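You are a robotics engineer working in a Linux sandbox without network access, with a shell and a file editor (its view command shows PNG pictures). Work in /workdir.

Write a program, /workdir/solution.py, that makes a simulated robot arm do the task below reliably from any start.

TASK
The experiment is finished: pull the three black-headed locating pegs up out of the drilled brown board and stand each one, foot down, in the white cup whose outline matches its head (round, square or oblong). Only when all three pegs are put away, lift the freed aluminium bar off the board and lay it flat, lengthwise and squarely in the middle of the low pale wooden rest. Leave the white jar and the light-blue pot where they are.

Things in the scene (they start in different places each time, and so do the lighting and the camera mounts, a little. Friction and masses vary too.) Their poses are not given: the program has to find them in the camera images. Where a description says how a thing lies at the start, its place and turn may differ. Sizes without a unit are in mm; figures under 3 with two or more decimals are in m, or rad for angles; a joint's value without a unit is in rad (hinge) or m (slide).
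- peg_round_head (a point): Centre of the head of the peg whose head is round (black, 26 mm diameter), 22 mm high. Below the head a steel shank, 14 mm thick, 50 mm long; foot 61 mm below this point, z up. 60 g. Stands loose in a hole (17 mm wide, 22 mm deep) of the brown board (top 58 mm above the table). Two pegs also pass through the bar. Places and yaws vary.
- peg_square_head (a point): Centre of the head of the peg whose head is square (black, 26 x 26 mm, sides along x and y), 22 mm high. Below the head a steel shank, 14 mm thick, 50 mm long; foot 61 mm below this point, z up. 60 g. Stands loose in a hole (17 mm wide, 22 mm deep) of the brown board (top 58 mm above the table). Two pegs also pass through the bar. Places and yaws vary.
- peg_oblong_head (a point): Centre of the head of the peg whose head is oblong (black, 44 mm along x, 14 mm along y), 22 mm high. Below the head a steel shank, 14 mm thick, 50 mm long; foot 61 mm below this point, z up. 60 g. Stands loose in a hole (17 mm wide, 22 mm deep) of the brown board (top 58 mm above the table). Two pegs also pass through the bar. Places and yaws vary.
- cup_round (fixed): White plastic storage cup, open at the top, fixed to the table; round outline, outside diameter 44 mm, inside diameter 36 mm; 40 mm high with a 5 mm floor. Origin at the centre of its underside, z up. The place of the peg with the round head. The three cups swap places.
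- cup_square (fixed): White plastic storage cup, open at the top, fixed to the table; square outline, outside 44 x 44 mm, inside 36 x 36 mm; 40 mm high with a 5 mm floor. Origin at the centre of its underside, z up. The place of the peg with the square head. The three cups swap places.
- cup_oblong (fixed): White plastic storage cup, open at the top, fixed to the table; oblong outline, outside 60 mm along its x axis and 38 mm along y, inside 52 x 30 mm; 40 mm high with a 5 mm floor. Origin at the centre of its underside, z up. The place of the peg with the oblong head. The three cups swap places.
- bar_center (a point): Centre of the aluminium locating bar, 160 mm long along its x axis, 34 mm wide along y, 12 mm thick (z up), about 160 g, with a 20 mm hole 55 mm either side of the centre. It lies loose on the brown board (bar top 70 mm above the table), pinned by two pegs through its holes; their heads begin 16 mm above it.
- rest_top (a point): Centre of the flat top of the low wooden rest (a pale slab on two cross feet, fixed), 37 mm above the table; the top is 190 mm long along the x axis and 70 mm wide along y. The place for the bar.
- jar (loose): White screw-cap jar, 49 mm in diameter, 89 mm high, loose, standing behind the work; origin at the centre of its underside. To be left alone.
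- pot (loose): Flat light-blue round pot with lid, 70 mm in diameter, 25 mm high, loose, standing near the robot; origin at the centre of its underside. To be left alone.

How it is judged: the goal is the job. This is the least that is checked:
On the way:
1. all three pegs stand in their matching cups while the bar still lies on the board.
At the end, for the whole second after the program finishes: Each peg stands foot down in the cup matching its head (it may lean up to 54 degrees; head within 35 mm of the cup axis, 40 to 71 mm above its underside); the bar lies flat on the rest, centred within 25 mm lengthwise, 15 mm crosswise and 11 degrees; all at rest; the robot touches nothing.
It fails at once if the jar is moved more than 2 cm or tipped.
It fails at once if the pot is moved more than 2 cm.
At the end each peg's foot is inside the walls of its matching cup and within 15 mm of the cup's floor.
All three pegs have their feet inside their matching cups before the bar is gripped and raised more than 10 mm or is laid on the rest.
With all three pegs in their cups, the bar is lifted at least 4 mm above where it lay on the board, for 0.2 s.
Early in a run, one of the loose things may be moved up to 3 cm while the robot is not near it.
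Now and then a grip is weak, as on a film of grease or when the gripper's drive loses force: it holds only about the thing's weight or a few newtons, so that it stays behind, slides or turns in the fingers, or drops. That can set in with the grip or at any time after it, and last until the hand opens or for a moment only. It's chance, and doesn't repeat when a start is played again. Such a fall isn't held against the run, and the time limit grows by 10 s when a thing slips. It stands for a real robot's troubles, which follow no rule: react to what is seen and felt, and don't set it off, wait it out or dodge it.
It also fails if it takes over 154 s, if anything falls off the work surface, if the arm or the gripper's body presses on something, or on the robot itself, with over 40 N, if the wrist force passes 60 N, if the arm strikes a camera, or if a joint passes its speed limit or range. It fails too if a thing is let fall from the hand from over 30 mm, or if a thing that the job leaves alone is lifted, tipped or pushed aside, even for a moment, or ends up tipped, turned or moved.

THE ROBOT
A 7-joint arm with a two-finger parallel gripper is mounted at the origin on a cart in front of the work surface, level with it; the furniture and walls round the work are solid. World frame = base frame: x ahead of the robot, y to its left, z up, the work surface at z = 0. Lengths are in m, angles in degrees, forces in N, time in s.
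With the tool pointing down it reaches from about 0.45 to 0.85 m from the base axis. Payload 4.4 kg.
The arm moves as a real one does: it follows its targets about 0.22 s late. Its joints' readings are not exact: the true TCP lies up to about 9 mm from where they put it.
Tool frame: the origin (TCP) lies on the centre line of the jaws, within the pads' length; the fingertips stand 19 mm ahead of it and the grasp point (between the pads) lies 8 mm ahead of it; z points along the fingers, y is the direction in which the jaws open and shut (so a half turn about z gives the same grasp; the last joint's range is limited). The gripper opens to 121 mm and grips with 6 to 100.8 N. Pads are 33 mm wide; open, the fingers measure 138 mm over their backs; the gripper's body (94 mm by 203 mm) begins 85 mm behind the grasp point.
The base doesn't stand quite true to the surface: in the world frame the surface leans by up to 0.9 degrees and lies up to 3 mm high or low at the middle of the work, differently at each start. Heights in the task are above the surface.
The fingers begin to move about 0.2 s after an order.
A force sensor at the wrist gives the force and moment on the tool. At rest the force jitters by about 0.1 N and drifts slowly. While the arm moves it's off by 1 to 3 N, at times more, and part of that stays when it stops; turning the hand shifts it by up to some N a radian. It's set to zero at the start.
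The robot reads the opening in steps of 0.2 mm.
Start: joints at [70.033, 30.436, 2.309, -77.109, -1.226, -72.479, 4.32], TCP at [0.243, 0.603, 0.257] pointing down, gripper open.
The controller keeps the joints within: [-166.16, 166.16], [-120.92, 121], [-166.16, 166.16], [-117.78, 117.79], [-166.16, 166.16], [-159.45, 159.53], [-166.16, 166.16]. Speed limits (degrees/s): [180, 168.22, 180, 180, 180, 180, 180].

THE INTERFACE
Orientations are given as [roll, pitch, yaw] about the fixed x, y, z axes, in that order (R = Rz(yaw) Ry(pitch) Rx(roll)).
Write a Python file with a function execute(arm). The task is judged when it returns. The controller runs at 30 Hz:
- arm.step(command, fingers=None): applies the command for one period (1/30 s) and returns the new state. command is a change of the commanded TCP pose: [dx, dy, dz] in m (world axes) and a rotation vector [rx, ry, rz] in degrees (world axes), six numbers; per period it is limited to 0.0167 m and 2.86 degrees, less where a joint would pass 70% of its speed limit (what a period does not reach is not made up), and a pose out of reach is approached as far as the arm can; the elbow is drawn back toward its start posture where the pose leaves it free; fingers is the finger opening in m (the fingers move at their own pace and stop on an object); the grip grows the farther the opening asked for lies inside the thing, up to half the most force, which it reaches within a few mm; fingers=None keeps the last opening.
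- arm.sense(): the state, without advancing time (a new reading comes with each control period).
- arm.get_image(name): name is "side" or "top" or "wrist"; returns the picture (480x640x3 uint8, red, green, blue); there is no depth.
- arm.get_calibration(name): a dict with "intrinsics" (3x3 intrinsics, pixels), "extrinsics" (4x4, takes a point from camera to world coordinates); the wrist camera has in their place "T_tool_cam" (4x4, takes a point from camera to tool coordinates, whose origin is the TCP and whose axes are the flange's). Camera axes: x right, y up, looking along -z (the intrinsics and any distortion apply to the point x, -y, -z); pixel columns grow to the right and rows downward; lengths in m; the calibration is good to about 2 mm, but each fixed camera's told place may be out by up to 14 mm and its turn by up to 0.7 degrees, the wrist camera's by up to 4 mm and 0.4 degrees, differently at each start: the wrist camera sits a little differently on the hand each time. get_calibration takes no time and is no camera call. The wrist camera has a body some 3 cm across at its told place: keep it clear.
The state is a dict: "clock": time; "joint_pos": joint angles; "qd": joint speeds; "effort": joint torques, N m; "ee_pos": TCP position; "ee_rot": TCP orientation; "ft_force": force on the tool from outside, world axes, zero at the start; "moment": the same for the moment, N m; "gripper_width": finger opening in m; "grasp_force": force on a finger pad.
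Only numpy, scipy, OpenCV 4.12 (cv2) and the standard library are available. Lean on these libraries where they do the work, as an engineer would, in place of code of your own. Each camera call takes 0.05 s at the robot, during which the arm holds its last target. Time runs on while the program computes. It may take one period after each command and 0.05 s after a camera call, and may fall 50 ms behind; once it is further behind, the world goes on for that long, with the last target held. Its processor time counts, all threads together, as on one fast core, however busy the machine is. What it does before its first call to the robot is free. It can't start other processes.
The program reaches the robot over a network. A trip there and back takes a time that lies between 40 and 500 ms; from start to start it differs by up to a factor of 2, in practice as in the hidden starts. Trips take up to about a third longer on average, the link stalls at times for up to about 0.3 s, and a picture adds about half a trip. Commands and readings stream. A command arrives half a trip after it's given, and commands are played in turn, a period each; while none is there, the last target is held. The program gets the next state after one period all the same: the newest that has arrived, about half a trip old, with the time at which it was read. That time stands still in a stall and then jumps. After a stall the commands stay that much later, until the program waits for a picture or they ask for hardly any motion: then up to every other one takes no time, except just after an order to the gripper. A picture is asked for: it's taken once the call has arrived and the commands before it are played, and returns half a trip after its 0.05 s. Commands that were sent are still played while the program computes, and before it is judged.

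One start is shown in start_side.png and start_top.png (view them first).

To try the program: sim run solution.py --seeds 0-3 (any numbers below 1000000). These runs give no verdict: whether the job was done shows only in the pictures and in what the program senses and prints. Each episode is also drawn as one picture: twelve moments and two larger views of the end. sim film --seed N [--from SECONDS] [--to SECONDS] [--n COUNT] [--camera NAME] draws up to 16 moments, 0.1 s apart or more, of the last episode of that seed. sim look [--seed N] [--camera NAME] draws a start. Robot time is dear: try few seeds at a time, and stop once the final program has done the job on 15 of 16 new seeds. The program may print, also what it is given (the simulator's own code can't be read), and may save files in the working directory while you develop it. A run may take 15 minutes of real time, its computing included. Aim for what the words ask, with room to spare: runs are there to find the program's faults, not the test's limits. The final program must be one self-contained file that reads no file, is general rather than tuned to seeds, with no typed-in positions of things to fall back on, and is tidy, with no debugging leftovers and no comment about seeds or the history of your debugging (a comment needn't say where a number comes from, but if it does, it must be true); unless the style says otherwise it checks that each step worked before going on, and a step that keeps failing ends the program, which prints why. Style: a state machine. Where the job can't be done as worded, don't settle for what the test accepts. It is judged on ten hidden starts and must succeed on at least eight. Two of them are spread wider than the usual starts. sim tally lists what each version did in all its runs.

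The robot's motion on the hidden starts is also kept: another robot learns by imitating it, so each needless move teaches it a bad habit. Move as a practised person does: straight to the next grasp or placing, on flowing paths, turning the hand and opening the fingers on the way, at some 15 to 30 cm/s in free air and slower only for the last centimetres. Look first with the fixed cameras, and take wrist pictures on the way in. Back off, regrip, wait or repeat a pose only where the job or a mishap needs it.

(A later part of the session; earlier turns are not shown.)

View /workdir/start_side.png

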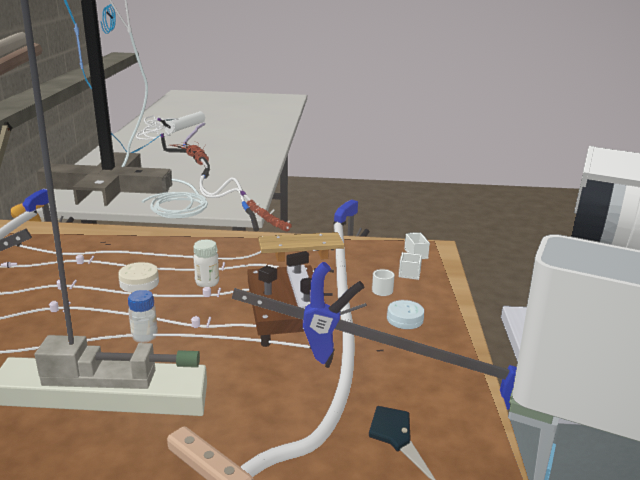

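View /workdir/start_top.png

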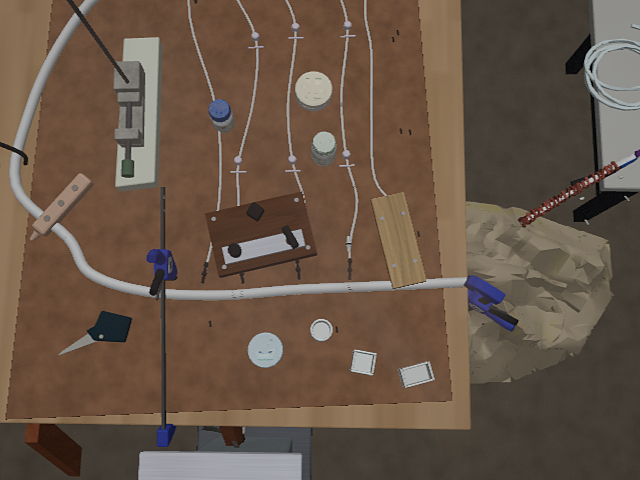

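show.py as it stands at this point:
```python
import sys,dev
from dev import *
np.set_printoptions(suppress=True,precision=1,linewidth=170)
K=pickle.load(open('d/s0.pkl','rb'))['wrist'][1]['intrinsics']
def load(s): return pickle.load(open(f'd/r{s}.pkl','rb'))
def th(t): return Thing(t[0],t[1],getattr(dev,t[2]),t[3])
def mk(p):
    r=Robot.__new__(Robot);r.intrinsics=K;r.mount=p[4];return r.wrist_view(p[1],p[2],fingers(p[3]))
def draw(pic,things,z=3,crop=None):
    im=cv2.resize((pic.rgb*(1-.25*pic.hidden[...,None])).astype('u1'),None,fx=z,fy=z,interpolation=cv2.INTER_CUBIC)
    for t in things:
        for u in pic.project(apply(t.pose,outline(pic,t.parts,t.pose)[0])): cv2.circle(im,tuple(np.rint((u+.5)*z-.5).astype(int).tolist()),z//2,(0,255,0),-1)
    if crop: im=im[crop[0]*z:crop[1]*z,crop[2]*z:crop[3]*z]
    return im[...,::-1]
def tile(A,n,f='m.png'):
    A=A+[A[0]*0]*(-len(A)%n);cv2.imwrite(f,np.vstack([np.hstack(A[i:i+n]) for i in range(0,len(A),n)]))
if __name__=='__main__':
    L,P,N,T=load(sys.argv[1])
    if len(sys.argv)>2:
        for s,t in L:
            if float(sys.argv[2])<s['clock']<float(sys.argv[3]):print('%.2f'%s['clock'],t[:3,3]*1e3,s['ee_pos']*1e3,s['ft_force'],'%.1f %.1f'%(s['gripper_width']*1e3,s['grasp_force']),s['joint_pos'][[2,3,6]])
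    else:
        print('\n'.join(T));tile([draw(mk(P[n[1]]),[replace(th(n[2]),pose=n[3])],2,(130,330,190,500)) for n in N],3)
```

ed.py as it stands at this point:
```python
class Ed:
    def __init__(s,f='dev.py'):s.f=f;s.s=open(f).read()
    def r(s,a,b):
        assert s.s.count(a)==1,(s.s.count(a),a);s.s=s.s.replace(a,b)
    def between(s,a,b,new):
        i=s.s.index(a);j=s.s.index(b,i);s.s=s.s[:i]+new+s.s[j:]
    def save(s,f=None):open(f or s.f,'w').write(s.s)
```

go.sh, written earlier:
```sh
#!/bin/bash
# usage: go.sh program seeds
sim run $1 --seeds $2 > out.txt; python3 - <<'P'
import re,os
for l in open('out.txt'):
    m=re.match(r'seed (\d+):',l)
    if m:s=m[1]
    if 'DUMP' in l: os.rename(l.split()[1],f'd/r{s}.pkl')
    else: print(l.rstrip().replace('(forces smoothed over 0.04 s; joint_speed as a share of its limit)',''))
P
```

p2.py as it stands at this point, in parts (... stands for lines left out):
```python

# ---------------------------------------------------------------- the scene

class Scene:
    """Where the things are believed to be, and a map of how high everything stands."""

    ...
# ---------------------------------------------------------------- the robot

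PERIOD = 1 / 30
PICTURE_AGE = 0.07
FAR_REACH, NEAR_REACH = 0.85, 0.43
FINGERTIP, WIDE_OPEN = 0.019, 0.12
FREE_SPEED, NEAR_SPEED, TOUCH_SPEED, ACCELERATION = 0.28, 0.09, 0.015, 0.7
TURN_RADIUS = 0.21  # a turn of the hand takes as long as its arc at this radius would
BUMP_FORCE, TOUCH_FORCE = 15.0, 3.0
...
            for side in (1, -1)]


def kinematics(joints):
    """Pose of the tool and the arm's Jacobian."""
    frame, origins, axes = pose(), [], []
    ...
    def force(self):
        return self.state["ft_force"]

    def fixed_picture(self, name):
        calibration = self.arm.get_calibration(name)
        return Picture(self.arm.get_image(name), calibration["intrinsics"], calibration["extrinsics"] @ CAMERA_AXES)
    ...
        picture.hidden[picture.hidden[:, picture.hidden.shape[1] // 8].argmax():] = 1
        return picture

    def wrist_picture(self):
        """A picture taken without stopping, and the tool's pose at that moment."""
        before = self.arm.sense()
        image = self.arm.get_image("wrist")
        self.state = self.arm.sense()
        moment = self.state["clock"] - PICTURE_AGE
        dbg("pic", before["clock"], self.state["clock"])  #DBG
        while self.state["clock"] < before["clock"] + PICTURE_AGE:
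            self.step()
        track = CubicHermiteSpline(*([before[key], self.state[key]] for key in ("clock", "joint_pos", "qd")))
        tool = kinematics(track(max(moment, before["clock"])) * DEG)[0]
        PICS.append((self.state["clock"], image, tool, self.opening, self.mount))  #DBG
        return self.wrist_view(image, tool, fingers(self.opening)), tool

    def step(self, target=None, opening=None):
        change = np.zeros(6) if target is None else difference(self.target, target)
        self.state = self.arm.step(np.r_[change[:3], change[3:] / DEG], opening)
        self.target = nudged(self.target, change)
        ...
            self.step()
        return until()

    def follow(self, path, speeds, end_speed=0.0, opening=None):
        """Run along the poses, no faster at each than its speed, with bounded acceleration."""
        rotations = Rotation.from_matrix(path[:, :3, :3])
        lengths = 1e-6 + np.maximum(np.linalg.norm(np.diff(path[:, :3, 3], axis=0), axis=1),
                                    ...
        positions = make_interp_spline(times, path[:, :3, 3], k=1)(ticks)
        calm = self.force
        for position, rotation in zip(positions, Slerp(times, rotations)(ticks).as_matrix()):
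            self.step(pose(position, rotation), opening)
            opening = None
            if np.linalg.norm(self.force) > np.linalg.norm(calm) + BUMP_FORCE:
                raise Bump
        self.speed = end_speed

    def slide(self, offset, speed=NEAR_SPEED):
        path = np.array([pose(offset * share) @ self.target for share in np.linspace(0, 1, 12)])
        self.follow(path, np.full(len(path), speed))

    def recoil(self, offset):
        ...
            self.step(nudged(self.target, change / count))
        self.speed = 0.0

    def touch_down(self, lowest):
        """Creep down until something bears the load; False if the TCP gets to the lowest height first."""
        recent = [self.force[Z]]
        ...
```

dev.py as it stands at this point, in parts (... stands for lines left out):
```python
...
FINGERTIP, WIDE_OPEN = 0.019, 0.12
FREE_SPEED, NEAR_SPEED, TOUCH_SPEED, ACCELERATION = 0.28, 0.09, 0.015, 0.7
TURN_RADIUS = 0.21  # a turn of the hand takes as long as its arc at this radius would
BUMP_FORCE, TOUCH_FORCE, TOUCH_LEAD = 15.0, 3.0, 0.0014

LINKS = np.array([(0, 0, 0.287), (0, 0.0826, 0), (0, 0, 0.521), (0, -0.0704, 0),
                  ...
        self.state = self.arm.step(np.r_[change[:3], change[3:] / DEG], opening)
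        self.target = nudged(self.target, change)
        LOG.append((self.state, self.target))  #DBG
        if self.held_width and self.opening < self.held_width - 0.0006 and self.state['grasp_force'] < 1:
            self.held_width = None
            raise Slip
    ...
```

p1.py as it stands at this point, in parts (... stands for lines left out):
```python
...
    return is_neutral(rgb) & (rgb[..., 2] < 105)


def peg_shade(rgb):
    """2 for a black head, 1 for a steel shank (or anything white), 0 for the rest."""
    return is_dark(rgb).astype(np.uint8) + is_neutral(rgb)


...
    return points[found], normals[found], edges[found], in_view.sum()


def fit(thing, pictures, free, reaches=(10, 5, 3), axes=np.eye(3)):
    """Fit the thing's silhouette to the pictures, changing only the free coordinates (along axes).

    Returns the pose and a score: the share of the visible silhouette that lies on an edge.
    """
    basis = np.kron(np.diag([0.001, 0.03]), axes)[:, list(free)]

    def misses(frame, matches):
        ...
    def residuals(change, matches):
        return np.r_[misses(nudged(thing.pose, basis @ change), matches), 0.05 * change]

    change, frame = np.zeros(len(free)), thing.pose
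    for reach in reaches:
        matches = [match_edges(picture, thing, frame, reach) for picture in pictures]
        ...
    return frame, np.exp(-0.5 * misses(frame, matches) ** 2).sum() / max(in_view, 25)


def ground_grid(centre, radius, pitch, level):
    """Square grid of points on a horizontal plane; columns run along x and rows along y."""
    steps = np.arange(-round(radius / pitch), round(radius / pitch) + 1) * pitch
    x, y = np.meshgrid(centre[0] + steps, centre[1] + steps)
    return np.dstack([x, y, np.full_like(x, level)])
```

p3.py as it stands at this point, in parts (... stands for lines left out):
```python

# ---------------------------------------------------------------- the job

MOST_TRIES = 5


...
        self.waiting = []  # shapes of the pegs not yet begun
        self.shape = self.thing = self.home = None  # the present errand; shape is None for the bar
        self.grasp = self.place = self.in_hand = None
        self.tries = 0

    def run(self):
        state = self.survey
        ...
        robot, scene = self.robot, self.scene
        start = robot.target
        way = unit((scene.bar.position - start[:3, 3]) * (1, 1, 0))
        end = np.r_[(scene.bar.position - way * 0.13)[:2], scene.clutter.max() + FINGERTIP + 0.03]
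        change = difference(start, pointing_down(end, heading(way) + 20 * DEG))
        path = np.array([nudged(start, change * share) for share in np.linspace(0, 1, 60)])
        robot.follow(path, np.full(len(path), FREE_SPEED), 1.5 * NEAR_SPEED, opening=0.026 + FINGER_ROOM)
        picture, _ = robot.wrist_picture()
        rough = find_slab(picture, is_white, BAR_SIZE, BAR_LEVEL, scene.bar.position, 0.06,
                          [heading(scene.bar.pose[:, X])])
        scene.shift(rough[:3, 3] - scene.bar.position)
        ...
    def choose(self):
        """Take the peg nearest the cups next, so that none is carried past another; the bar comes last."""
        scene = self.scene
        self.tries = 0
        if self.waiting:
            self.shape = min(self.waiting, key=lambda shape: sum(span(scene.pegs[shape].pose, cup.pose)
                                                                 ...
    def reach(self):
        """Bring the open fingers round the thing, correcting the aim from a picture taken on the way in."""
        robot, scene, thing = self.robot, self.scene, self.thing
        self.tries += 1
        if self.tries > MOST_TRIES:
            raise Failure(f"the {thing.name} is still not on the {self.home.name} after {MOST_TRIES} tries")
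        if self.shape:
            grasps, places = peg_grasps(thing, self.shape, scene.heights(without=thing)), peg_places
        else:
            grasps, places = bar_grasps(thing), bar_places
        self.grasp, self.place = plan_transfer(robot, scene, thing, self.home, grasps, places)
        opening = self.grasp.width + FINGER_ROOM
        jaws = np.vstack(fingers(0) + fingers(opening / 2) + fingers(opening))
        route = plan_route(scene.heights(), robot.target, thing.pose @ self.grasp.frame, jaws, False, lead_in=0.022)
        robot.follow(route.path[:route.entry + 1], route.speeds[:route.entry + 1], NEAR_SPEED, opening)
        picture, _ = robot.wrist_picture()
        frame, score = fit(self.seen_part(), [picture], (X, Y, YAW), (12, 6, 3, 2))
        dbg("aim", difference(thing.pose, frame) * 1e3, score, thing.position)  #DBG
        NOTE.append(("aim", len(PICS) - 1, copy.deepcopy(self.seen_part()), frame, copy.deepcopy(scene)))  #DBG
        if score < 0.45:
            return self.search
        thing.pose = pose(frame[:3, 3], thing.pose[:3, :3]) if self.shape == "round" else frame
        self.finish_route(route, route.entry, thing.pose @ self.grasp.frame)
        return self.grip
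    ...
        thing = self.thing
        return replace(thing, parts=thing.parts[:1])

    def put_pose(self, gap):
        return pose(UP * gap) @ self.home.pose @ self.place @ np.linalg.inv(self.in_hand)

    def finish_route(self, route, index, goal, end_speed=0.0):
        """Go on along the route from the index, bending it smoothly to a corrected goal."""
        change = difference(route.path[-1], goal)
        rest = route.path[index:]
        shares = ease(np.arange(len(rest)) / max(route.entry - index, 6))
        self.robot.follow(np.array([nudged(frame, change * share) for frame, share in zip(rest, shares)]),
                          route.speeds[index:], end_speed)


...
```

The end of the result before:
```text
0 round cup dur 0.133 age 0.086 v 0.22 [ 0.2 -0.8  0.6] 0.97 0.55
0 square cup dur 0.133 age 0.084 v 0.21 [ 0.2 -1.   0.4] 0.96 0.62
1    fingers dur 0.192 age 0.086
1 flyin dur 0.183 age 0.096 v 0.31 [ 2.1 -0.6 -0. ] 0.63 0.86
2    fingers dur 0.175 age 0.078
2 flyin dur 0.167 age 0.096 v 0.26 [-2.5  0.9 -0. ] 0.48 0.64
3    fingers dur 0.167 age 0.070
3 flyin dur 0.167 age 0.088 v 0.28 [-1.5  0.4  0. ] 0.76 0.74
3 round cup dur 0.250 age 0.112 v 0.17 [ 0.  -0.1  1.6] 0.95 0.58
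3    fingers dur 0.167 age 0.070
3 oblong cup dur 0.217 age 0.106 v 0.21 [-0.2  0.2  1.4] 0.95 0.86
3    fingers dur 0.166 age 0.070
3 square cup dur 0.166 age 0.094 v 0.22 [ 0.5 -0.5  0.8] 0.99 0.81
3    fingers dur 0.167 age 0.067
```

```bash
cd /workdir; cat > t8.py <<'E'
from show import *
for sd in sys.argv[1:]:
    L,P,N,T=load(sd);S={s['clock']:s for s,_ in L};ts=sorted(S)
    sp=CubicHermiteSpline(ts,[S[t]['joint_pos'] for t in ts],[S[t]['qd'] for t in ts])
    ab=[[float(x) for x in t.split()[1:]] for t in T if t.startswith('pic')]
    def at(k):
        p=list(P[k]);p[2]=kinematics(sp(ab[k][1]-.05-.25*(ab[k][1]-ab[k][0]))*DEG)[0];return p
    for n in N:
        th_=[th(t) for t in n[4]];pic=mk(at(n[1]));o=''
        if n[0]!='home' and 'peg' in n[2][0]:
            f,s=fit(replace(th(n[2]),pose=n[3]),[pic],(X,Y,Z),(6,3,2));o+=' HEAD %.1f (%.2f)'%((f[2,3]-.097)*1e3,s)
        for t in th_[6:]:
            for p in t.parts:pic.hide(apply(t.pose,p))
        for t,lev in zip(th_[1:6],(.037,.064,0,0,0)):
            v=pic.shows(pic.project(apply(t.pose,outline(pic,t.parts,t.pose)[0]))).mean()
            if v>.5:
                f,s=fit(t,[pic],(X,Y,Z,YAW),(14,6,3,2));o+=' | %s z=%.1f v%.2f s%.2f'%(t.name,(f[2,3]-lev)*1e3,v,s)
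        print(sd,n[0],n[2][0],o)
E
python3 t8.py 0 3
```

```text
0 aim round peg  HEAD -8.0 (0.96) | rest z=-3.7 v0.60 s0.98 | round cup z=-3.6 v0.74 s0.96 | square cup z=-4.6 v1.00 s0.98 | oblong cup z=-7.9 v0.52 s0.96
0 home round cup  | rest z=-7.0 v0.73 s0.98 | round cup z=-6.6 v1.00 s0.97 | oblong cup z=-4.8 v1.00 s0.99
0 left round peg  HEAD -37.6 (0.77) | round cup z=-3.5 v0.72 s0.74 | oblong cup z=-2.7 v1.00 s0.97
0 aim square peg  HEAD -5.5 (0.81) | rest z=-4.8 v1.00 s0.87 | bar z=5.3 v0.69 s1.00 | square cup z=-0.3 v0.82 s0.98
0 home square cup  | rest z=-7.3 v0.56 s0.97 | square cup z=-2.6 v1.00 s0.96 | oblong cup z=-2.8 v1.00 s0.98
0 left square peg  HEAD -33.3 (0.81) | round cup z=0.1 v0.67 s0.94 | square cup z=-0.5 v0.68 s0.73 | oblong cup z=-1.2 v0.95 s0.96
0 aim oblong peg  HEAD -5.5 (0.87) | bar z=-4.5 v0.83 s0.94 | square cup z=-4.3 v0.77 s0.94
0 home oblong cup  | rest z=-6.2 v1.00 s0.97 | oblong cup z=-5.5 v1.00 s0.98
3 aim round peg  HEAD -10.7 (0.94) | rest z=-9.8 v0.86 s0.86 | round cup z=-10.9 v1.00 s0.96 | oblong cup z=-11.3 v1.00 s0.91
3 close round peg  HEAD -9.5 (0.89) | rest z=-6.8 v0.53 s0.98 | oblong cup z=-9.2 v1.00 s0.90
3 home round cup  | rest z=-9.8 v0.95 s0.89 | round cup z=-13.5 v1.00 s0.95 | square cup z=-11.6 v1.00 s0.96 | oblong cup z=-11.1 v0.68 s0.97
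3 left round peg  HEAD -46.1 (0.76) | round cup z=-11.9 v0.72 s0.83 | square cup z=-12.3 v1.00 s0.32
3 aim oblong peg  HEAD -8.5 (0.89) | rest z=-8.8 v0.76 s0.92 | bar z=-1.9 v0.80 s0.87
3 close oblong peg  HEAD -7.2 (0.84) | bar z=-7.5 v0.79 s0.97
3 home oblong cup  | rest z=-11.7 v0.75 s0.97 | round cup z=-11.7 v0.71 s0.95 | square cup z=-12.0 v1.00 s0.98 | oblong cup z=-10.2 v1.00 s0.95
3 left oblong peg  HEAD -43.9 (0.86) | round cup z=-11.2 v0.69 s0.93 | square cup z=-10.7 v1.00 s0.96 | oblong cup z=-10.8 v0.59 s0.85
3 aim square peg  HEAD -10.8 (0.83) | rest z=-9.6 v0.62 s0.99 | bar z=-2.1 v0.82 s0.97
3 close square peg  HEAD -6.3 (0.80) | bar z=-5.0 v1.00 s0.88
3 home square cup  | round cup z=-13.1 v0.76 s0.94 | square cup z=-10.9 v1.00 s0.99 | oblong cup z=-10.5 v0.66 s0.95
3 left square peg  HEAD -43.7 (0.78) | round cup z=-10.6 v0.80 s0.93 | square cup z=-11.3 v0.60 s0.84
3 aim bar  | bar z=-2.0 v0.62 s0.99 | oblong cup z=-10.7 v0.77 s0.95
3 close bar  | bar z=-3.6 v0.59 s0.98 | oblong cup z=-9.4 v0.76 s0.91
3 home rest  | rest z=-9.2 v0.68 s0.79 | oblong cup z=-9.5 v0.68 s0.90
```

```bash
cd /workdir; python3 - <<'E'
from ed import *
e=Ed()
e.r("PICTURE_AGE = 0.07\n","EXPOSURE = 0.05\n")
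e.r("0.28, 0.09, 0.015, 0.7","0.28, 0.085, 0.015, 0.7")
e.between("    def wrist_picture","    def step(",'''    def wrist_picture(self):
        """A picture taken without stopping, and the tool's pose at that moment."""
        before = self.arm.sense()
        image = self.arm.get_image("wrist")
        self.state = self.arm.sense()
        while self.state["clock"] < before["clock"] + EXPOSURE:
            self.step()
        way_back = min((self.state["clock"] - before["clock"]) / 4, 0.08)
        moment = max(self.state["clock"] - EXPOSURE - way_back, before["clock"])
        dbg("pic", before["clock"], self.state["clock"])  #DBG
        track = CubicHermiteSpline(*([before[key], self.state[key]] for key in ("clock", "joint_pos", "qd")))
        tool = kinematics(track(moment) * DEG)[0]
        PICS.append((self.state["clock"], image, tool, self.opening, self.mount))  #DBG
        return self.wrist_view(image, tool, fingers((before["gripper_width"] + self.opening) / 2)), tool

''')
e.r("self.state['grasp_force'] < 1","self.squeeze < 1")
e.r('''    def fixed_picture''','''    @property
    def squeeze(self):
        return self.state["grasp_force"]

    def fixed_picture''')
e.r('''end_speed=0.0, opening=None):
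        """Run along the poses, no faster at each than its speed, with bounded acceleration."""''','''end_speed=0.0, opening=None, abort=lambda: False):
        """Run along the poses, no faster at each than its speed, with bounded acceleration; False if aborted."""''')
e.r('''                raise Bump
        self.speed = end_speed
''','''                raise Bump
            if abort():
                return False
        self.speed = end_speed
        return True
''')
e.r('''    change, frame = np.zeros(len(free)), thing.pose''','''    change, frame = np.zeros(len(free)), thing.pose''')
e.r('''

def ground_grid''','''

def likeness(thing, picture):
    """A quick, tolerant score for the thing's pose as it is."""
    points, normals, edges, in_view = match_edges(picture, thing, thing.pose, 6)
    misses = ((picture.project(apply(thing.pose, points)) - edges) * normals).sum(axis=1)
    return np.exp(-0.5 * (misses / 2.5) ** 2).sum() / max(in_view, 50)


def best_fit(thing, guesses, pictures):
    """Full pose and score of the thing, fitted from the likeliest of the guessed poses."""
    trials = sorted((replace(thing, pose=guess) for guess in guesses), key=lambda trial: -likeness(trial, pictures[-1]))
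    return max((fit(trial, pictures, range(6), (8, 4, 3, 2)) for trial in trials[:8]),
               key=lambda result: result[1], default=(thing.pose, 0.0))


def ground_grid''')
e.r(", axes=np.eye(3)):","):");e.r(" (along axes).",".")
e.r("np.kron(np.diag([0.001, 0.03]), axes)","np.diag([0.001] * 3 + [0.03] * 3)")
e.r('''

# ---------------------------------------------------------------- the scene''','''

def fallen_peg_guesses(picture, shape, heights, near):
    """Poses, lying or leaning in every direction, with the head on one of the black patches near a point."""
    mask = thick_mask(picture, is_black, 0.008, 0)
    thickness = cv2.GaussianBlur(mask.astype(np.float32), None, 7)
    count, labels, stats, _ = cv2.connectedComponentsWithStats(mask)
    pixels = [cv2.minMaxLoc(thickness, (labels == label).astype(np.uint8))[3]
              for label in range(1, count) if 200 < stats[label, cv2.CC_STAT_AREA] < 4000]
    pixels.sort(key=lambda pixel: np.linalg.norm((picture.on_level([pixel], 0.02)[0] - near)[:2]))
    rolls = {"round": [0], "square": [0], "oblong": [0, 90]}[shape]
    guesses = []
    for pixel in pixels[:4]:
        ground = heights(picture.on_level([pixel], 0.04))[0]
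        for level, yaw, tilt, roll in product({0.01, round(ground + 0.01, 2)}, range(0, 360, 24), (85, 55, 20), rolls):
            rotation = Rotation.from_euler("ZYZ", (yaw, tilt, roll), degrees=True).as_matrix()
            guesses.append(pose(picture.on_level([pixel], level)[0], rotation))
    return guesses


def fallen_bar_guesses(picture, near):
    return [find_slab(picture, is_white, BAR_SIZE, level, near, 0.16) for level in (0.006, 0.025, 0.043, BAR_LEVEL)]


# ---------------------------------------------------------------- the scene''')
e.r('''def peg_shade(rgb):''','''def is_black(rgb):
    return is_neutral(rgb) & (rgb[..., 2] < 85)


def peg_shade(rgb):''')
e.r("is_dark(rgb).astype(np.uint8) + is_neutral","is_black(rgb).astype(np.uint8) + is_neutral")
e.r("MOST_TRIES = 5","MOST_TRIES = 6\nSET_DOWN_GAP = 0.006")
e.r("        self.tries = 0\n\n    def run","        self.tries = 0\n        self.fallen = False\n\n    def run")
e.r("        self.tries = 0\n        if self.waiting","        self.tries, self.fallen = 0, False\n        if self.waiting")
e.between("        self.tries += 1","        if self.shape:\n            grasps","        self.count_try()\n")
e.between("        thing.pose = pose(frame[:3, 3], thing.pose[:3, :3]) if","    def put_pose",'''        self.relocate(frame)
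        goal = thing.pose @ self.grasp.frame
        if self.fallen:
            self.finish_route(route, look, pose(UP * 0.004) @ goal, TOUCH_SPEED)
            if robot.touch_down(goal[Z, 3] + TOUCH_LEAD):
                robot.slide(UP * 0.0015)
        else:
            self.finish_route(route, look, goal)
        #HOOK_REACH  #DBG
        return self.grip

    def grip(self):
        """Close the fingers, see meanwhile how the thing sits between them, and check the hold."""
        robot, width = self.robot, self.grasp.width
        robot.step(opening=width - 0.005)
        robot.wait(0.2)
        picture, _ = robot.wrist_picture()
        frame, score = fit(self.seen_part(), [picture], (X, Y), (10, 4, 2))
        dbg("close", difference(self.thing.pose, frame)[:2] * 1e3, score)  #DBG
        NOTE.append(("close", len(PICS) - 1, copy.deepcopy(self.seen_part()), frame, copy.deepcopy(self.scene)))  #DBG
        if score > 0.5:
            self.relocate(frame)
        firm = robot.wait(1.0, lambda: robot.squeeze > FIRM_SQUEEZE and robot.opening < width + 0.002)
        dbg("grip", firm, robot.opening * 1e3, robot.squeeze, robot.force)  #DBG
        if not firm or robot.opening < width - 0.003:
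            print(f"No firm hold on the {self.thing.name}.")
            return self.regrip
        robot.held_width = robot.opening
        robot.resync()
        self.in_hand = np.linalg.inv(robot.tool) @ self.thing.pose
        dbg("inhand", self.in_hand[:3, 3] * 1e3)  #DBG
        self.in_hand[Y, 3] = 0
        return self.carry

    def regrip(self):
        """Open the hand where it is, and close it again if the thing is still between the fingers."""
        robot, opening = self.robot, self.grasp.width + 0.02
        self.count_try()
        robot.let_go(opening)
        robot.wait(1.0, lambda: robot.opening > opening - 0.002)
        picture, tool = robot.wrist_picture()
        frame, score = fit(self.seen_part(), [picture], (X, Y, YAW), (12, 6, 3, 2))
        dbg("regrip", difference(self.thing.pose, frame) * 1e3, score)  #DBG
        NOTE.append(("regrip", len(PICS) - 1, copy.deepcopy(self.seen_part()), frame, copy.deepcopy(self.scene)))  #DBG
        if score < 0.5:
            return self.search
        self.relocate(frame)
        goal = self.thing.pose @ self.grasp.frame
        goal[Z, 3] = robot.target[Z, 3]
        if span(goal, tool) > 0.0015 or np.linalg.norm(turn_between(tool, goal)) > 5 * DEG:
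            robot.go_straight(goal)
        return self.grip

    def carry(self):
        """Lift the thing clear and take it towards its home, measuring both on the way in."""
        robot, start = self.robot, self.robot.target
        route = self.route_home(self.put_pose(SET_DOWN_GAP))
        look_from = 0.03 if self.shape else 0.09
        far = [index for index, frame in enumerate(route.path) if span(frame, route.path[-1]) > look_from]
        look = max(far, default=route.entry)

        def fading():
            #HOOK_CARRY  #DBG
            return robot.squeeze < FIRM_SQUEEZE and robot.target[Z, 3] < start[Z, 3] + 0.024 \\
                and span(robot.target, start) < 0.015

        if not robot.follow(route.path[:look + 1], route.speeds[:look + 1], NEAR_SPEED, abort=fading):
            print(f"The grip on the {self.thing.name} is fading; putting it back.")
            robot.let_go(self.grasp.width + 0.02)
            robot.snap_to(start)
            return self.regrip
        picture, tool = robot.wrist_picture()
        shifted = self.measure_load(picture, tool)
        if not self.measure_home(picture, tool) or shifted:
            return self.line_up
        self.lower(route, look)
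        return self.set_down

    def line_up(self):
        """The load has shifted or its home was not seen: stand off, measure both at rest, and go in again."""
        robot = self.robot
        for aside in ((-0.06, 0), (-0.04, 0.06), (-0.04, -0.06)):
            goal = self.put_pose(0.07)
            self.travel(self.route_home(pose(turn(UP * heading(goal[:, X])) @ (*aside, 0)) @ goal))
            picture, tool = robot.wrist_picture()
            self.measure_load(picture, tool)
            if self.measure_home(picture, tool):
                self.lower(self.route_home(self.put_pose(SET_DOWN_GAP)), 0)
                return self.set_down
        raise Failure(f"the wrist camera does not find the {self.home.name}")

    def set_down(self):
        """Feel for the support."""
        robot = self.robot
        touched = robot.touch_down(self.put_pose(-0.006)[Z, 3])
        dbg("touch", self.home.name, touched, (robot.tool[:3, 3] - self.put_pose(0)[:3, 3]) * 1e3, robot.force, robot.squeeze)  #DBG
        if touched and robot.tool[Z, 3] > self.put_pose(0.025)[Z, 3]:
            raise Bump
        return self.release

    def release(self):
        """Open the hand and see that the thing stays where it belongs."""
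        robot, thing = self.robot, self.thing
        width = robot.opening
        thing.pose = robot.tool @ self.in_hand
        robot.let_go(width + FINGER_ROOM)
        if not robot.wait(2.0, lambda: robot.opening > width + 0.002):
            raise Failure("the fingers do not open")
        picture, _ = robot.wrist_picture()
        frame, score = fit(thing, [picture], (X, Y, Z, YAW), (12, 6, 3))
        dbg("left", difference(thing.pose, frame) * 1e3, score)  #DBG
        NOTE.append(("left", len(PICS) - 1, copy.deepcopy(thing), frame, copy.deepcopy(self.scene)))  #DBG
        robot.resync()
        return self.choose if score > 0.35 and self.is_home(frame) else self.search

    def withdraw(self):
        self.robot.slide(UP * 0.06, FREE_SPEED)
        print("Done: the pegs stand in their cups and the bar lies on the rest.")

    def give_way(self):
        """Back off from an unexpected contact and measure again."""
        robot = self.robot
        robot.snap_to(pose(unit(robot.force) * 0.002) @ robot.tool)
        self.count_try()
        if robot.held_width:
            robot.step(opening=self.grasp.width - 0.005)
        robot.wait(0.4)
        robot.slide(UP * 0.02)
        return self.line_up if robot.held_width else self.search

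    def search(self):
        """Find a thing that is not where it should be: first where it was last seen, then all round."""
        robot, thing = self.robot, self.thing
        spot, yaw = robot.tool[:3, 3], heading(np.cross(UP, robot.target[:3, Y]))
        robot.let_go(self.grasp.width + FINGER_ROOM)
        robot.wait(0.5)
        robot.resync()
        frame, score = fit(self.seen_part(), [self.search_picture()], (X, Y, YAW), (12, 6, 3, 2))
        dbg("still there", score)  #DBG
        if score > 0.7 and self.shape:
            self.relocate(frame)
            return self.choose if self.is_home(thing.pose) else self.reach
        self.fallen = True
        for aside in ((0, 0), (-0.12, 0.06), (0.1, -0.06), (-0.12, -0.12)):
            near = spot + turn(UP * yaw) @ (*aside, 0)
            if self.find_fallen(near, yaw):
                return self.choose if self.is_home(thing.pose) else self.reach
        raise Failure(f"the {thing.name} is nowhere to be seen")

    def find_fallen(self, near, yaw):
        """Look down on the spot; if the thing is there, fix its full pose with a second picture."""
        thing = self.seen_part()
        first = self.look_at(near, yaw, (-0.08, 0.03, 0.2))
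        if self.shape:
            guesses = fallen_peg_guesses(first, self.shape, self.scene.heights(without=self.thing), near)
        else:
            guesses = fallen_bar_guesses(first, near)
        frame, score = best_fit(thing, guesses, [first])
        dbg("look1", frame[:3, 3], frame[:3, 2], score)  #DBG
        NOTE.append(("look1", len(PICS) - 1, thing, frame, copy.deepcopy(self.scene)))  #DBG
        if score < 0.5:
            return False
        side = np.sign((frame[:3, 3] - self.robot.target[:3, 3]) @ turn(UP * yaw)[:, Y] + 0.02)
        second = self.look_at(frame[:3, 3], yaw, (-0.06, 0.05 * side, 0.16))
        guesses = [pose(unit(frame[:3, 3] - first.camera[:3, 3]) * depth) @ frame for depth in np.linspace(-0.05, 0.05, 7)]
        frame, score = best_fit(thing, guesses, [first, second])
        dbg("look2", frame[:3, 3], frame[:3, 2], score)  #DBG
        NOTE.append(("look2", len(PICS) - 1, thing, frame, copy.deepcopy(self.scene)))  #DBG
        if score > 0.55:
            self.thing.pose = frame
        return score > 0.55

    def look_at(self, point, yaw, stand_off):
        """Take a picture at rest with the empty hand pointing down, offset from the point along its own heading."""
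        robot, heights = self.robot, self.scene.heights()
        position = point * (1, 1, 0) + turn(UP * yaw) @ stand_off
        radius = np.hypot(*position[:2])
        position[:2] *= np.clip(radius, NEAR_REACH, FAR_REACH - 0.05) / radius
        yaw = heading(position) + np.clip(wrap(yaw - heading(position)), -145 * DEG, 145 * DEG)
        goal, jaws = pointing_down(position, yaw), jaw_space(robot.opening)
        goal[Z, 3] += max(0, 0.02 - clearance(heights, goal, np.vstack([jaws, HAND_BODY])))
        self.travel(plan_route(heights, robot.target, goal, jaws, False))
        return self.search_picture()

    def search_picture(self):
        picture, _ = self.robot.wrist_picture()
        for peg in self.scene.pegs.values():
            if peg is not self.thing:
                picture.hide(apply(peg.pose, 1.15 * peg.parts[0]))
                picture.hide(apply(peg.pose, SHANK_ABOVE_BOARD))
        return picture

    def measure_load(self, picture, tool):
        """True if the thing is seen to have slid or turned in the fingers; its place in the hand is then updated."""
        view = self.robot.wrist_view(picture.rgb, pose(), [])
        for finger in fingers(self.robot.opening + 0.003):
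            view.hide(finger)
        load = replace(self.thing, pose=self.in_hand)
        down = tool[:3, :3].T @ -UP
        settled, as_gripped = fit(load, [view], (X,), (3, 2))
        guesses = [nudged(self.in_hand, np.r_[down * drop, 0, pitch * DEG, 0])
                   for drop in (0.005, 0.012, 0.02) for pitch in (-40, -20, 0, 20, 40)]
        frame, score = settled, as_gripped
        if as_gripped < 0.4:
            likeliest = max((replace(load, pose=guess) for guess in guesses), key=lambda trial: likeness(trial, view))
            frame, score = fit(likeliest, [view], (Z, PITCH), (8, 4, 2))
        dbg("load", as_gripped, score, difference(self.in_hand, frame) * 1e3)  #DBG
        NOTE.append(("load", len(PICS) - 1, copy.deepcopy(load), tool @ frame, copy.deepcopy(self.scene)))  #DBG
        if score < as_gripped + 0.2:
            return False
        print(f"The {load.name} has shifted in the fingers.")
        self.in_hand = frame
        return True

    def measure_home(self, picture, tool):
        """Refine the place of the cup or rest; False if it is not seen clearly and at a likely height."""
        home = self.home
        for part in self.thing.parts:
            picture.hide(apply(tool @ self.in_hand, part))
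        frame, score = fit(home, [picture], (X, Y, YAW), (16, 8))
        frame, score = fit(replace(home, pose=frame), [picture], (X, Y, Z, YAW), (4, 2))
        dbg("home", difference(home.pose, frame) * 1e3, score, frame[:3, 3])  #DBG
        NOTE.append(("home", len(PICS) - 1, copy.deepcopy(home), frame, copy.deepcopy(self.scene)))  #DBG
        if score < 0.55 or abs(frame[Z, 3] - home.position[Z]) > 0.016:
            return False
        home.pose = pose(frame[:3, 3], home.pose[:3, :3]) if self.shape else frame
        return True

    def is_home(self, frame):
        local = np.linalg.inv(self.home.pose) @ frame
        if self.shape:
            foot = local @ (0, 0, -PEG_FOOT, 1)
            return local[Z, Z] > 0.6 and foot[Z] < 0.022 and np.all(np.abs(foot[:2]) < self.home.parts[0].max(axis=0)[:2])
        return (np.all(np.abs(local[:3, 3] - UP * BAR_HALF_THICK) < (0.012, 0.007, 0.012))
                and abs(local[X, X]) > np.cos(5 * DEG) and abs(local[Z, Z]) > 0.9)

    def count_try(self):
        self.tries += 1
        if self.tries > MOST_TRIES:
            raise Failure(f"the {self.thing.name} has not reached the {self.home.name} in {MOST_TRIES} tries")

    def seen_part(self):
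        """The thing as the camera sees it: a peg in the board shows only part of its shank."""
        if not self.shape:
            return self.thing
        if self.fallen:
            return replace(self.thing, colour=peg_shade)
        return replace(self.thing, parts=[HEADS[self.shape], SHANK_ABOVE_BOARD])

    def relocate(self, frame):
        """Take over a fitted pose, all but the meaningless spin of a standing round peg."""
        spinning = self.shape == "round" and frame[Z, Z] > 0.97
        self.thing.pose = pose(frame[:3, 3], self.thing.pose[:3, :3]) if spinning else frame

    def route_home(self, goal):
        load = [apply(self.in_hand, lattice(*zip(part.min(axis=0), part.max(axis=0)))) for part in self.thing.parts]
        points = np.vstack(fingers(self.robot.opening) + load)
        return plan_route(self.scene.heights(without=self.thing), self.robot.target, goal, points, True, 0.01)

    def travel(self, route):
        self.robot.follow(route.path, route.speeds)
        self.robot.wait(0.35)

    def lower(self, route, index):
        """Finish the route just above the support, easing the grip so that the thing would slide rather than jam."""
        robot = self.robot
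        goal, eased = self.put_pose(SET_DOWN_GAP), robot.opening - 0.00015

        def opening():
            return eased if np.linalg.norm(robot.target[:3, 3] - goal[:3, 3]) < 0.016 else None

        self.finish_route(route, index, goal, TOUCH_SPEED, opening)

''')
e.r("def finish_route(self, route, index, goal, end_speed=0.0):","def finish_route(self, route, index, goal, end_speed=0.0, opening=lambda: None):")
e.r("route.speeds[index:], end_speed)","route.speeds[index:], end_speed, opening)")
e.r("end_speed=0.0, opening=None, abort","end_speed=0.0, opening=lambda: None, abort")
e.r("""rotation), opening)
            opening = None
""","""rotation), opening())
""")
e.r("opening=0.026 + FINGER_ROOM)","lambda: 0.026 + FINGER_ROOM)")
e.r("NEAR_SPEED, opening)\n        picture","NEAR_SPEED,\n                     lambda: opening if span(robot.target, route.path[0]) > 0.01 or opening > robot.opening else None)\n        picture")
e.r("""        jaws = np.vstack(fingers(0) + fingers(opening / 2) + fingers(opening))
""","""        jaws = jaw_space(max(opening, robot.opening))
""")
e.r('''def kinematics(''','''def jaw_space(opening):
    """Points on the open fingers and in the space between them."""
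    return np.vstack(fingers(0) + fingers(opening / 2) + fingers(opening))


def kinematics(''')
e.between("    def slide(","    def touch_down",'''    def go_straight(self, goal, speed=NEAR_SPEED, end_speed=0.0, opening=None):
        change = difference(self.target, goal)
        path = np.array([nudged(self.target, change * share) for share in np.linspace(0, 1, 50)])
        self.follow(path, np.full(len(path), speed), end_speed, lambda: opening)

    def slide(self, offset, speed=NEAR_SPEED):
        self.go_straight(pose(offset) @ self.target, speed)

    def snap_to(self, goal):
        """Take back, as fast as the controller allows, travel that the arm has not made yet."""
        change = difference(self.target, goal)
        count = 1 + int(max(np.linalg.norm(change[:3]) / 0.01, np.linalg.norm(change[3:]) / (2 * DEG)))
        for _ in range(count):
            self.step(nudged(self.target, change / count))
        self.speed = 0.0

    def let_go(self, opening):
        self.held_width = None
        self.step(opening=opening)

''')
e.between("        change = difference(start, pointing_down(end","        picture, _ = robot.wrist_picture()\n        rough",'''        robot.go_straight(pointing_down(end, heading(way) + 20 * DEG), FREE_SPEED, 1.5 * NEAR_SPEED, 0.026 + FINGER_ROOM)
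''')
e.r("way * 0.13)","way * 0.09)")
e.r("BUMP_FORCE, TOUCH_FORCE, TOUCH_LEAD = 15.0, 3.0, 0.0014","BUMP_FORCE, TOUCH_FORCE, FIRM_SQUEEZE = 15.0, 3.0, 35.0\nTOUCH_LEAD = 0.0014")
e.save()
E
cat > mk.py <<'E'
from ed import *
e=Ed();e.r("#HOOK_REACH  #DBG","""if not self.shape and self.tries==1:
            z=goal[2,3];ok=robot.touch_down(z-.012);dbg("BOARD",ok,(robot.tool[2,3]-z+.003)*1e3,(robot.tool[2,3]-.019-.058)*1e3);robot.slide(UP*.003)""");e.save('cal.py')
E
python3 mk.py; ./go.sh cal.py 1-4; for i in 4 3 2 1; do echo == $i; python3 show.py $i | grep -v -E "^(pic|sync|==|inhand|close|pads)"; done
```

```text
seed 1: ran (37.46 s, 0.32 s of it while the program computed)
  peaks : {'wrist_N': 13.44, 'joint_speed': 0.41}
  printed:
    Done: the pegs stand in their cups and the bar lies on the rest.
seed 2: stopped at 27.57 s: the force at the wrist passed 60 N (27.57 s, 2.77 s of it while the program computed)
  peaks : {'wrist_N': 61.74, 'joint_speed': 0.34}
  printed:
seed 3: ran (37.55 s, 0.2 s of it while the program computed)
  peaks : {'wrist_N': 12.16, 'joint_speed': 0.44}
  printed:
    Done: the pegs stand in their cups and the bar lies on the rest.
seed 4: ran (37.22 s, 0.24 s of it while the program computed)
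  peaks : {'wrist_N': 10.03, 'joint_speed': 0.33}
  printed:
    Done: the pegs stand in their cups and the bar lies on the rest.
seed 1 drawn, picture: /workdir/pics/film_21_1.png
seed 2 drawn, picture: /workdir/pics/film_21_2.png
seed 3 drawn, picture: /workdir/pics/film_21_3.png
seed 4 drawn, picture: /workdir/pics/film_21_4.png
4 run
== 4
bar [ 0.579 -0.086  0.064] 0.995
plan square peg 0.655 0.026 -109.121 -113.981 0. 0. 0. 0.
aim [ 3.383  3.005  0.     0.     0.    32.038] 0.951 [ 0.564 -0.139  0.097]
grip True 25.844 44.459 [0.256 0.833 0.434]
load 0.928 0.928 [0.086 0.    0.    0.    0.    0.   ]
home [ 4.511  2.261 -2.9    0.     0.     3.571] 0.977 [ 0.292 -0.336 -0.003]
touch square cup True [0.368 0.003 6.228] [1.401 0.651 5.825] 10.92
left [ 1.08   0.929 -5.48   0.    -0.     1.101] 0.848
plan round peg 0.12 0.026 -127.341 -127.141 0. 0. 0. 0.
aim [   3.681   -0.411    0.       0.       0.    -475.04 ] 0.823 [ 0.64  -0.103  0.097]
grip True 24.934 50.402 [0.624 0.507 0.194]
load 0.743 0.743 [0.219 0.    0.    0.    0.    0.   ]
home [   3.387    1.957   -2.37     0.       0.    -335.6  ] 0.907 [ 0.336 -0.272 -0.002]
touch round cup True [ 0.215 -0.188  6.354] [1.329 1.011 5.655] 21.215
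left [ 0.195  1.618 -6.197 -0.     0.    65.641] 0.861
plan oblong peg 0.517 0.014 -74.17 -71.025 0. 0. 0. 0.
aim [ 2.062 -1.173  0.     0.     0.    28.878] 0.816 [ 0.591 -0.033  0.097]
grip True 13.832 45.9 [-1.412  0.856  1.958]
load 0.538 0.538 [0.036 0.    0.    0.    0.    0.   ]
home [ 0.654 -1.231 -2.972  0.     0.    19.149] 0.97 [ 0.409 -0.281 -0.003]
touch oblong cup True [ 0.174 -0.056  5.733] [0.131 1.266 4.603] 12.636
left [ -2.105   2.365 -12.062   0.      0.     -1.359] 0.91
plan bar 1.62 0.034 -104.863 179.262 0. 0. 0. 0.
aim [ 1.292 -0.787  0.     0.     0.     9.36 ] 0.962 [ 0.579 -0.086  0.064]
BOARD True -0.24 -0.117
grip True 33.67 41.018 [-0.589  1.774  0.88 ]
load 0.866 0.866 [-0.18  0.    0.    0.    0.    0.  ]
home [ 5.116 -1.397 -2.632  0.     0.    16.362] 0.95 [ 0.593 -0.342  0.034]
touch rest True [ 0.131 -0.092  3.795] [0.913 0.316 2.031] 16.415
left [ 0.056  0.39  -0.237 -0.    -0.     1.715] 0.965
== 3
bar [ 0.524 -0.113  0.059] 0.993
plan round peg 0.391 0.026 -62.069 -77.461 0. 0.848 0. 0.
aim [ 2.712 -0.955  0.     0.     0.    51.675] 0.921 [ 0.525 -0.168  0.092]
grip True 24.934 50.41 [-0.027 -0.261 -0.937]
load 0.96 0.96 [-1.273  0.     0.     0.     0.     0.   ]
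home [  6.713   7.652  -6.976   0.      0.    165.917] 0.939 [ 0.3   -0.3   -0.012]
touch round cup True [0.135 0.174 3.738] [0.318 0.091 6.608] 22.433
left [  -1.643    2.417   -5.335    0.       0.    -158.082] 0.872
plan oblong peg 0.679 0.014 -141.413 -134.503 0. 0. 0. 0.
aim [ 4.32  -3.153  0.     0.     0.     7.895] 0.905 [ 0.52  -0.058  0.092]
grip True 13.832 43.515 [-0.877  0.253  0.061]
load 0.518 0.518 [0.058 0.    0.    0.    0.    0.   ]
home [ 3.809  1.853 -5.5    0.     0.     6.292] 0.948 [ 0.377 -0.257 -0.011]
touch oblong cup True [0.171 0.249 2.493] [0.23  0.079 7.912] 11.63
left [ 0.299  1.43  -5.537  0.    -0.     3.976] 0.942
plan square peg 0.157 0.026 -130.332 -137.232 0. 0. 0. 0.
aim [  2.476  -2.378   0.      0.      0.    -58.163] 0.776 [ 0.589 -0.109  0.092]
grip True 25.844 44.613 [-0.722  0.311  0.149]
load 0.915 0.915 [-0.188  0.     0.     0.     0.     0.   ]
home [ 5.978  6.057 -5.551  0.     0.    -3.654] 0.986 [ 0.4   -0.386 -0.011]
touch square cup True [0.169 0.238 1.641] [-0.236  0.699  4.084] 17.569
left [ 0.561  0.457 -1.986 -0.     0.     7.036] 0.965
plan bar 1.939 0.034 -87.04 -173.042 0. 0. 0. 0.
aim [ 1.426 -1.276  0.     0.     0.    -1.934] 0.971 [ 0.524 -0.113  0.059]
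BOARD True 1.104 -4.025
grip True 33.67 39.819 [-2.671 -0.968  0.83 ]
load 0.695 0.695 [-0.139  0.     0.     0.     0.     0.   ]
home [ 3.456  0.157 -3.938  0.     0.     0.184] 0.874 [ 0.566 -0.333  0.028]
touch rest True [0.207 0.206 3.864] [-0.639  0.463  1.223] 15.929
left [ 0.037 -0.003  0.474 -0.     0.     0.874] 0.953
== 2
bar [ 0.541 -0.082  0.064] 0.761
plan oblong peg 1.826 0.014 -32.308 -120.097 0. 3.03 0. 0.
aim [  2.03   -1.727   0.      0.      0.    279.228] 0.16 [ 0.527 -0.136  0.097]
still there 0.151
look1 [ 0.549 -0.039 -0.044] [-0.182 -0.688  0.703] 0.735
look2 [ 0.549 -0.039 -0.045] [-0.173 -0.689  0.704] 0.293
look1 [ 0.559 -0.081  0.003] [-0.52  -0.45   0.727] 0.702
look2 [ 0.553 -0.063  0.065] [-0.217 -0.558  0.801] 0.285
look1 [ 0.523 -0.154  0.094] [ 0.36  -0.254  0.898] 0.885
look2 [ 0.524 -0.156  0.097] [0.053 0.046 0.998] 0.8
plan oblong peg 1.923 0.014 -33.805 -120.097 4.021 3.03 0. 0.
aim [ 0.74   0.405  0.     0.     0.    -1.919] 0.713 [ 0.524 -0.156  0.097]
grip True 14.014 49.311 [-0.426 -0.931  1.006]
load 0.564 0.564 [0.026 0.    0.    0.    0.    0.   ]
home [ -4.857 -17.641  -7.637   0.      0.    -33.049] 0.984 [ 0.384 -0.15  -0.007]
touch oblong cup True [ 0.16   0.283 -2.54 ] [-0.626  0.27   8.191] 4.064
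== 1
bar [ 0.553 -0.073  0.057] 0.982
plan oblong peg 1.575 0.014 -36.618 -118.349 0. 1.138 0. 0.
aim [  1.524   3.335   0.      0.      0.    -18.168] 0.926 [ 0.567 -0.127  0.09 ]
grip True 13.832 50.343 [-1.71   0.644  1.269]
load 0.554 0.554 [0.293 0.    0.    0.    0.    0.   ]
home [-0.665  5.02  -1.1    0.     0.     2.836] 0.905 [ 0.388 -0.161 -0.008]
touch oblong cup True [0.249 0.263 4.42 ] [-1.029  1.706  7.937] 12.017
left [-0.486  2.367  2.152  0.    -0.    21.964] 0.865
plan round peg 0.304 0.026 -89.742 -92.837 0. 0. 0. 0.
aim [  2.189   2.601   0.      0.      0.    254.145] 0.912 [ 0.538 -0.021  0.09 ]
grip True 24.752 50.412 [-1.018  1.021  0.659]
load 0.642 0.642 [-0.512  0.     0.     0.     0.     0.   ]
home [  2.931   8.738   0.07    0.      0.    290.993] 0.875 [ 0.335 -0.402 -0.007]
touch round cup True [0.245 0.082 2.948] [-0.926  0.902  4.022] 21.903
left [ -0.836   1.772  -3.995  -0.     -0.    -36.363] 0.767
plan square peg 0.168 0.026 -111.642 -111.852 0. 0. 0. 0.
aim [ 3.545  2.671  0.     0.     0.    24.154] 0.775 [ 0.615 -0.057  0.09 ]
grip True 25.662 50.303 [-0.954  1.176  2.276]
load 0.535 0.535 [0.064 0.    0.    0.    0.    0.   ]
home [  0.8     6.401  -0.213   0.      0.    -56.194] 0.904 [ 0.399 -0.324 -0.007]
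touch square cup True [0.221 0.183 3.616] [-1.317  2.29   8.117] 18.836
left [-0.338  0.51  -1.716  0.    -0.    -2.598] 0.811
plan bar 1.403 0.034 -74.677 -12.89 0. 0. 0. 0.
aim [0.988 1.271 0.    0.    0.    1.513] 0.829 [ 0.553 -0.073  0.057]
BOARD True 3.979 -3.196
grip True 33.67 50.347 [-0.718  0.852 -1.77 ]
load 0.665 0.665 [-0.072  0.     0.     0.     0.     0.   ]
home [-0.898  1.213 -1.944  0.     0.     1.473] 0.888 [ 0.603 -0.334  0.028]
touch rest True [0.26  0.278 2.546] [-0.733  0.315  2.199] 17.029
left [-0.278 -0.229  3.463 -0.     0.     6.082] 0.963
```

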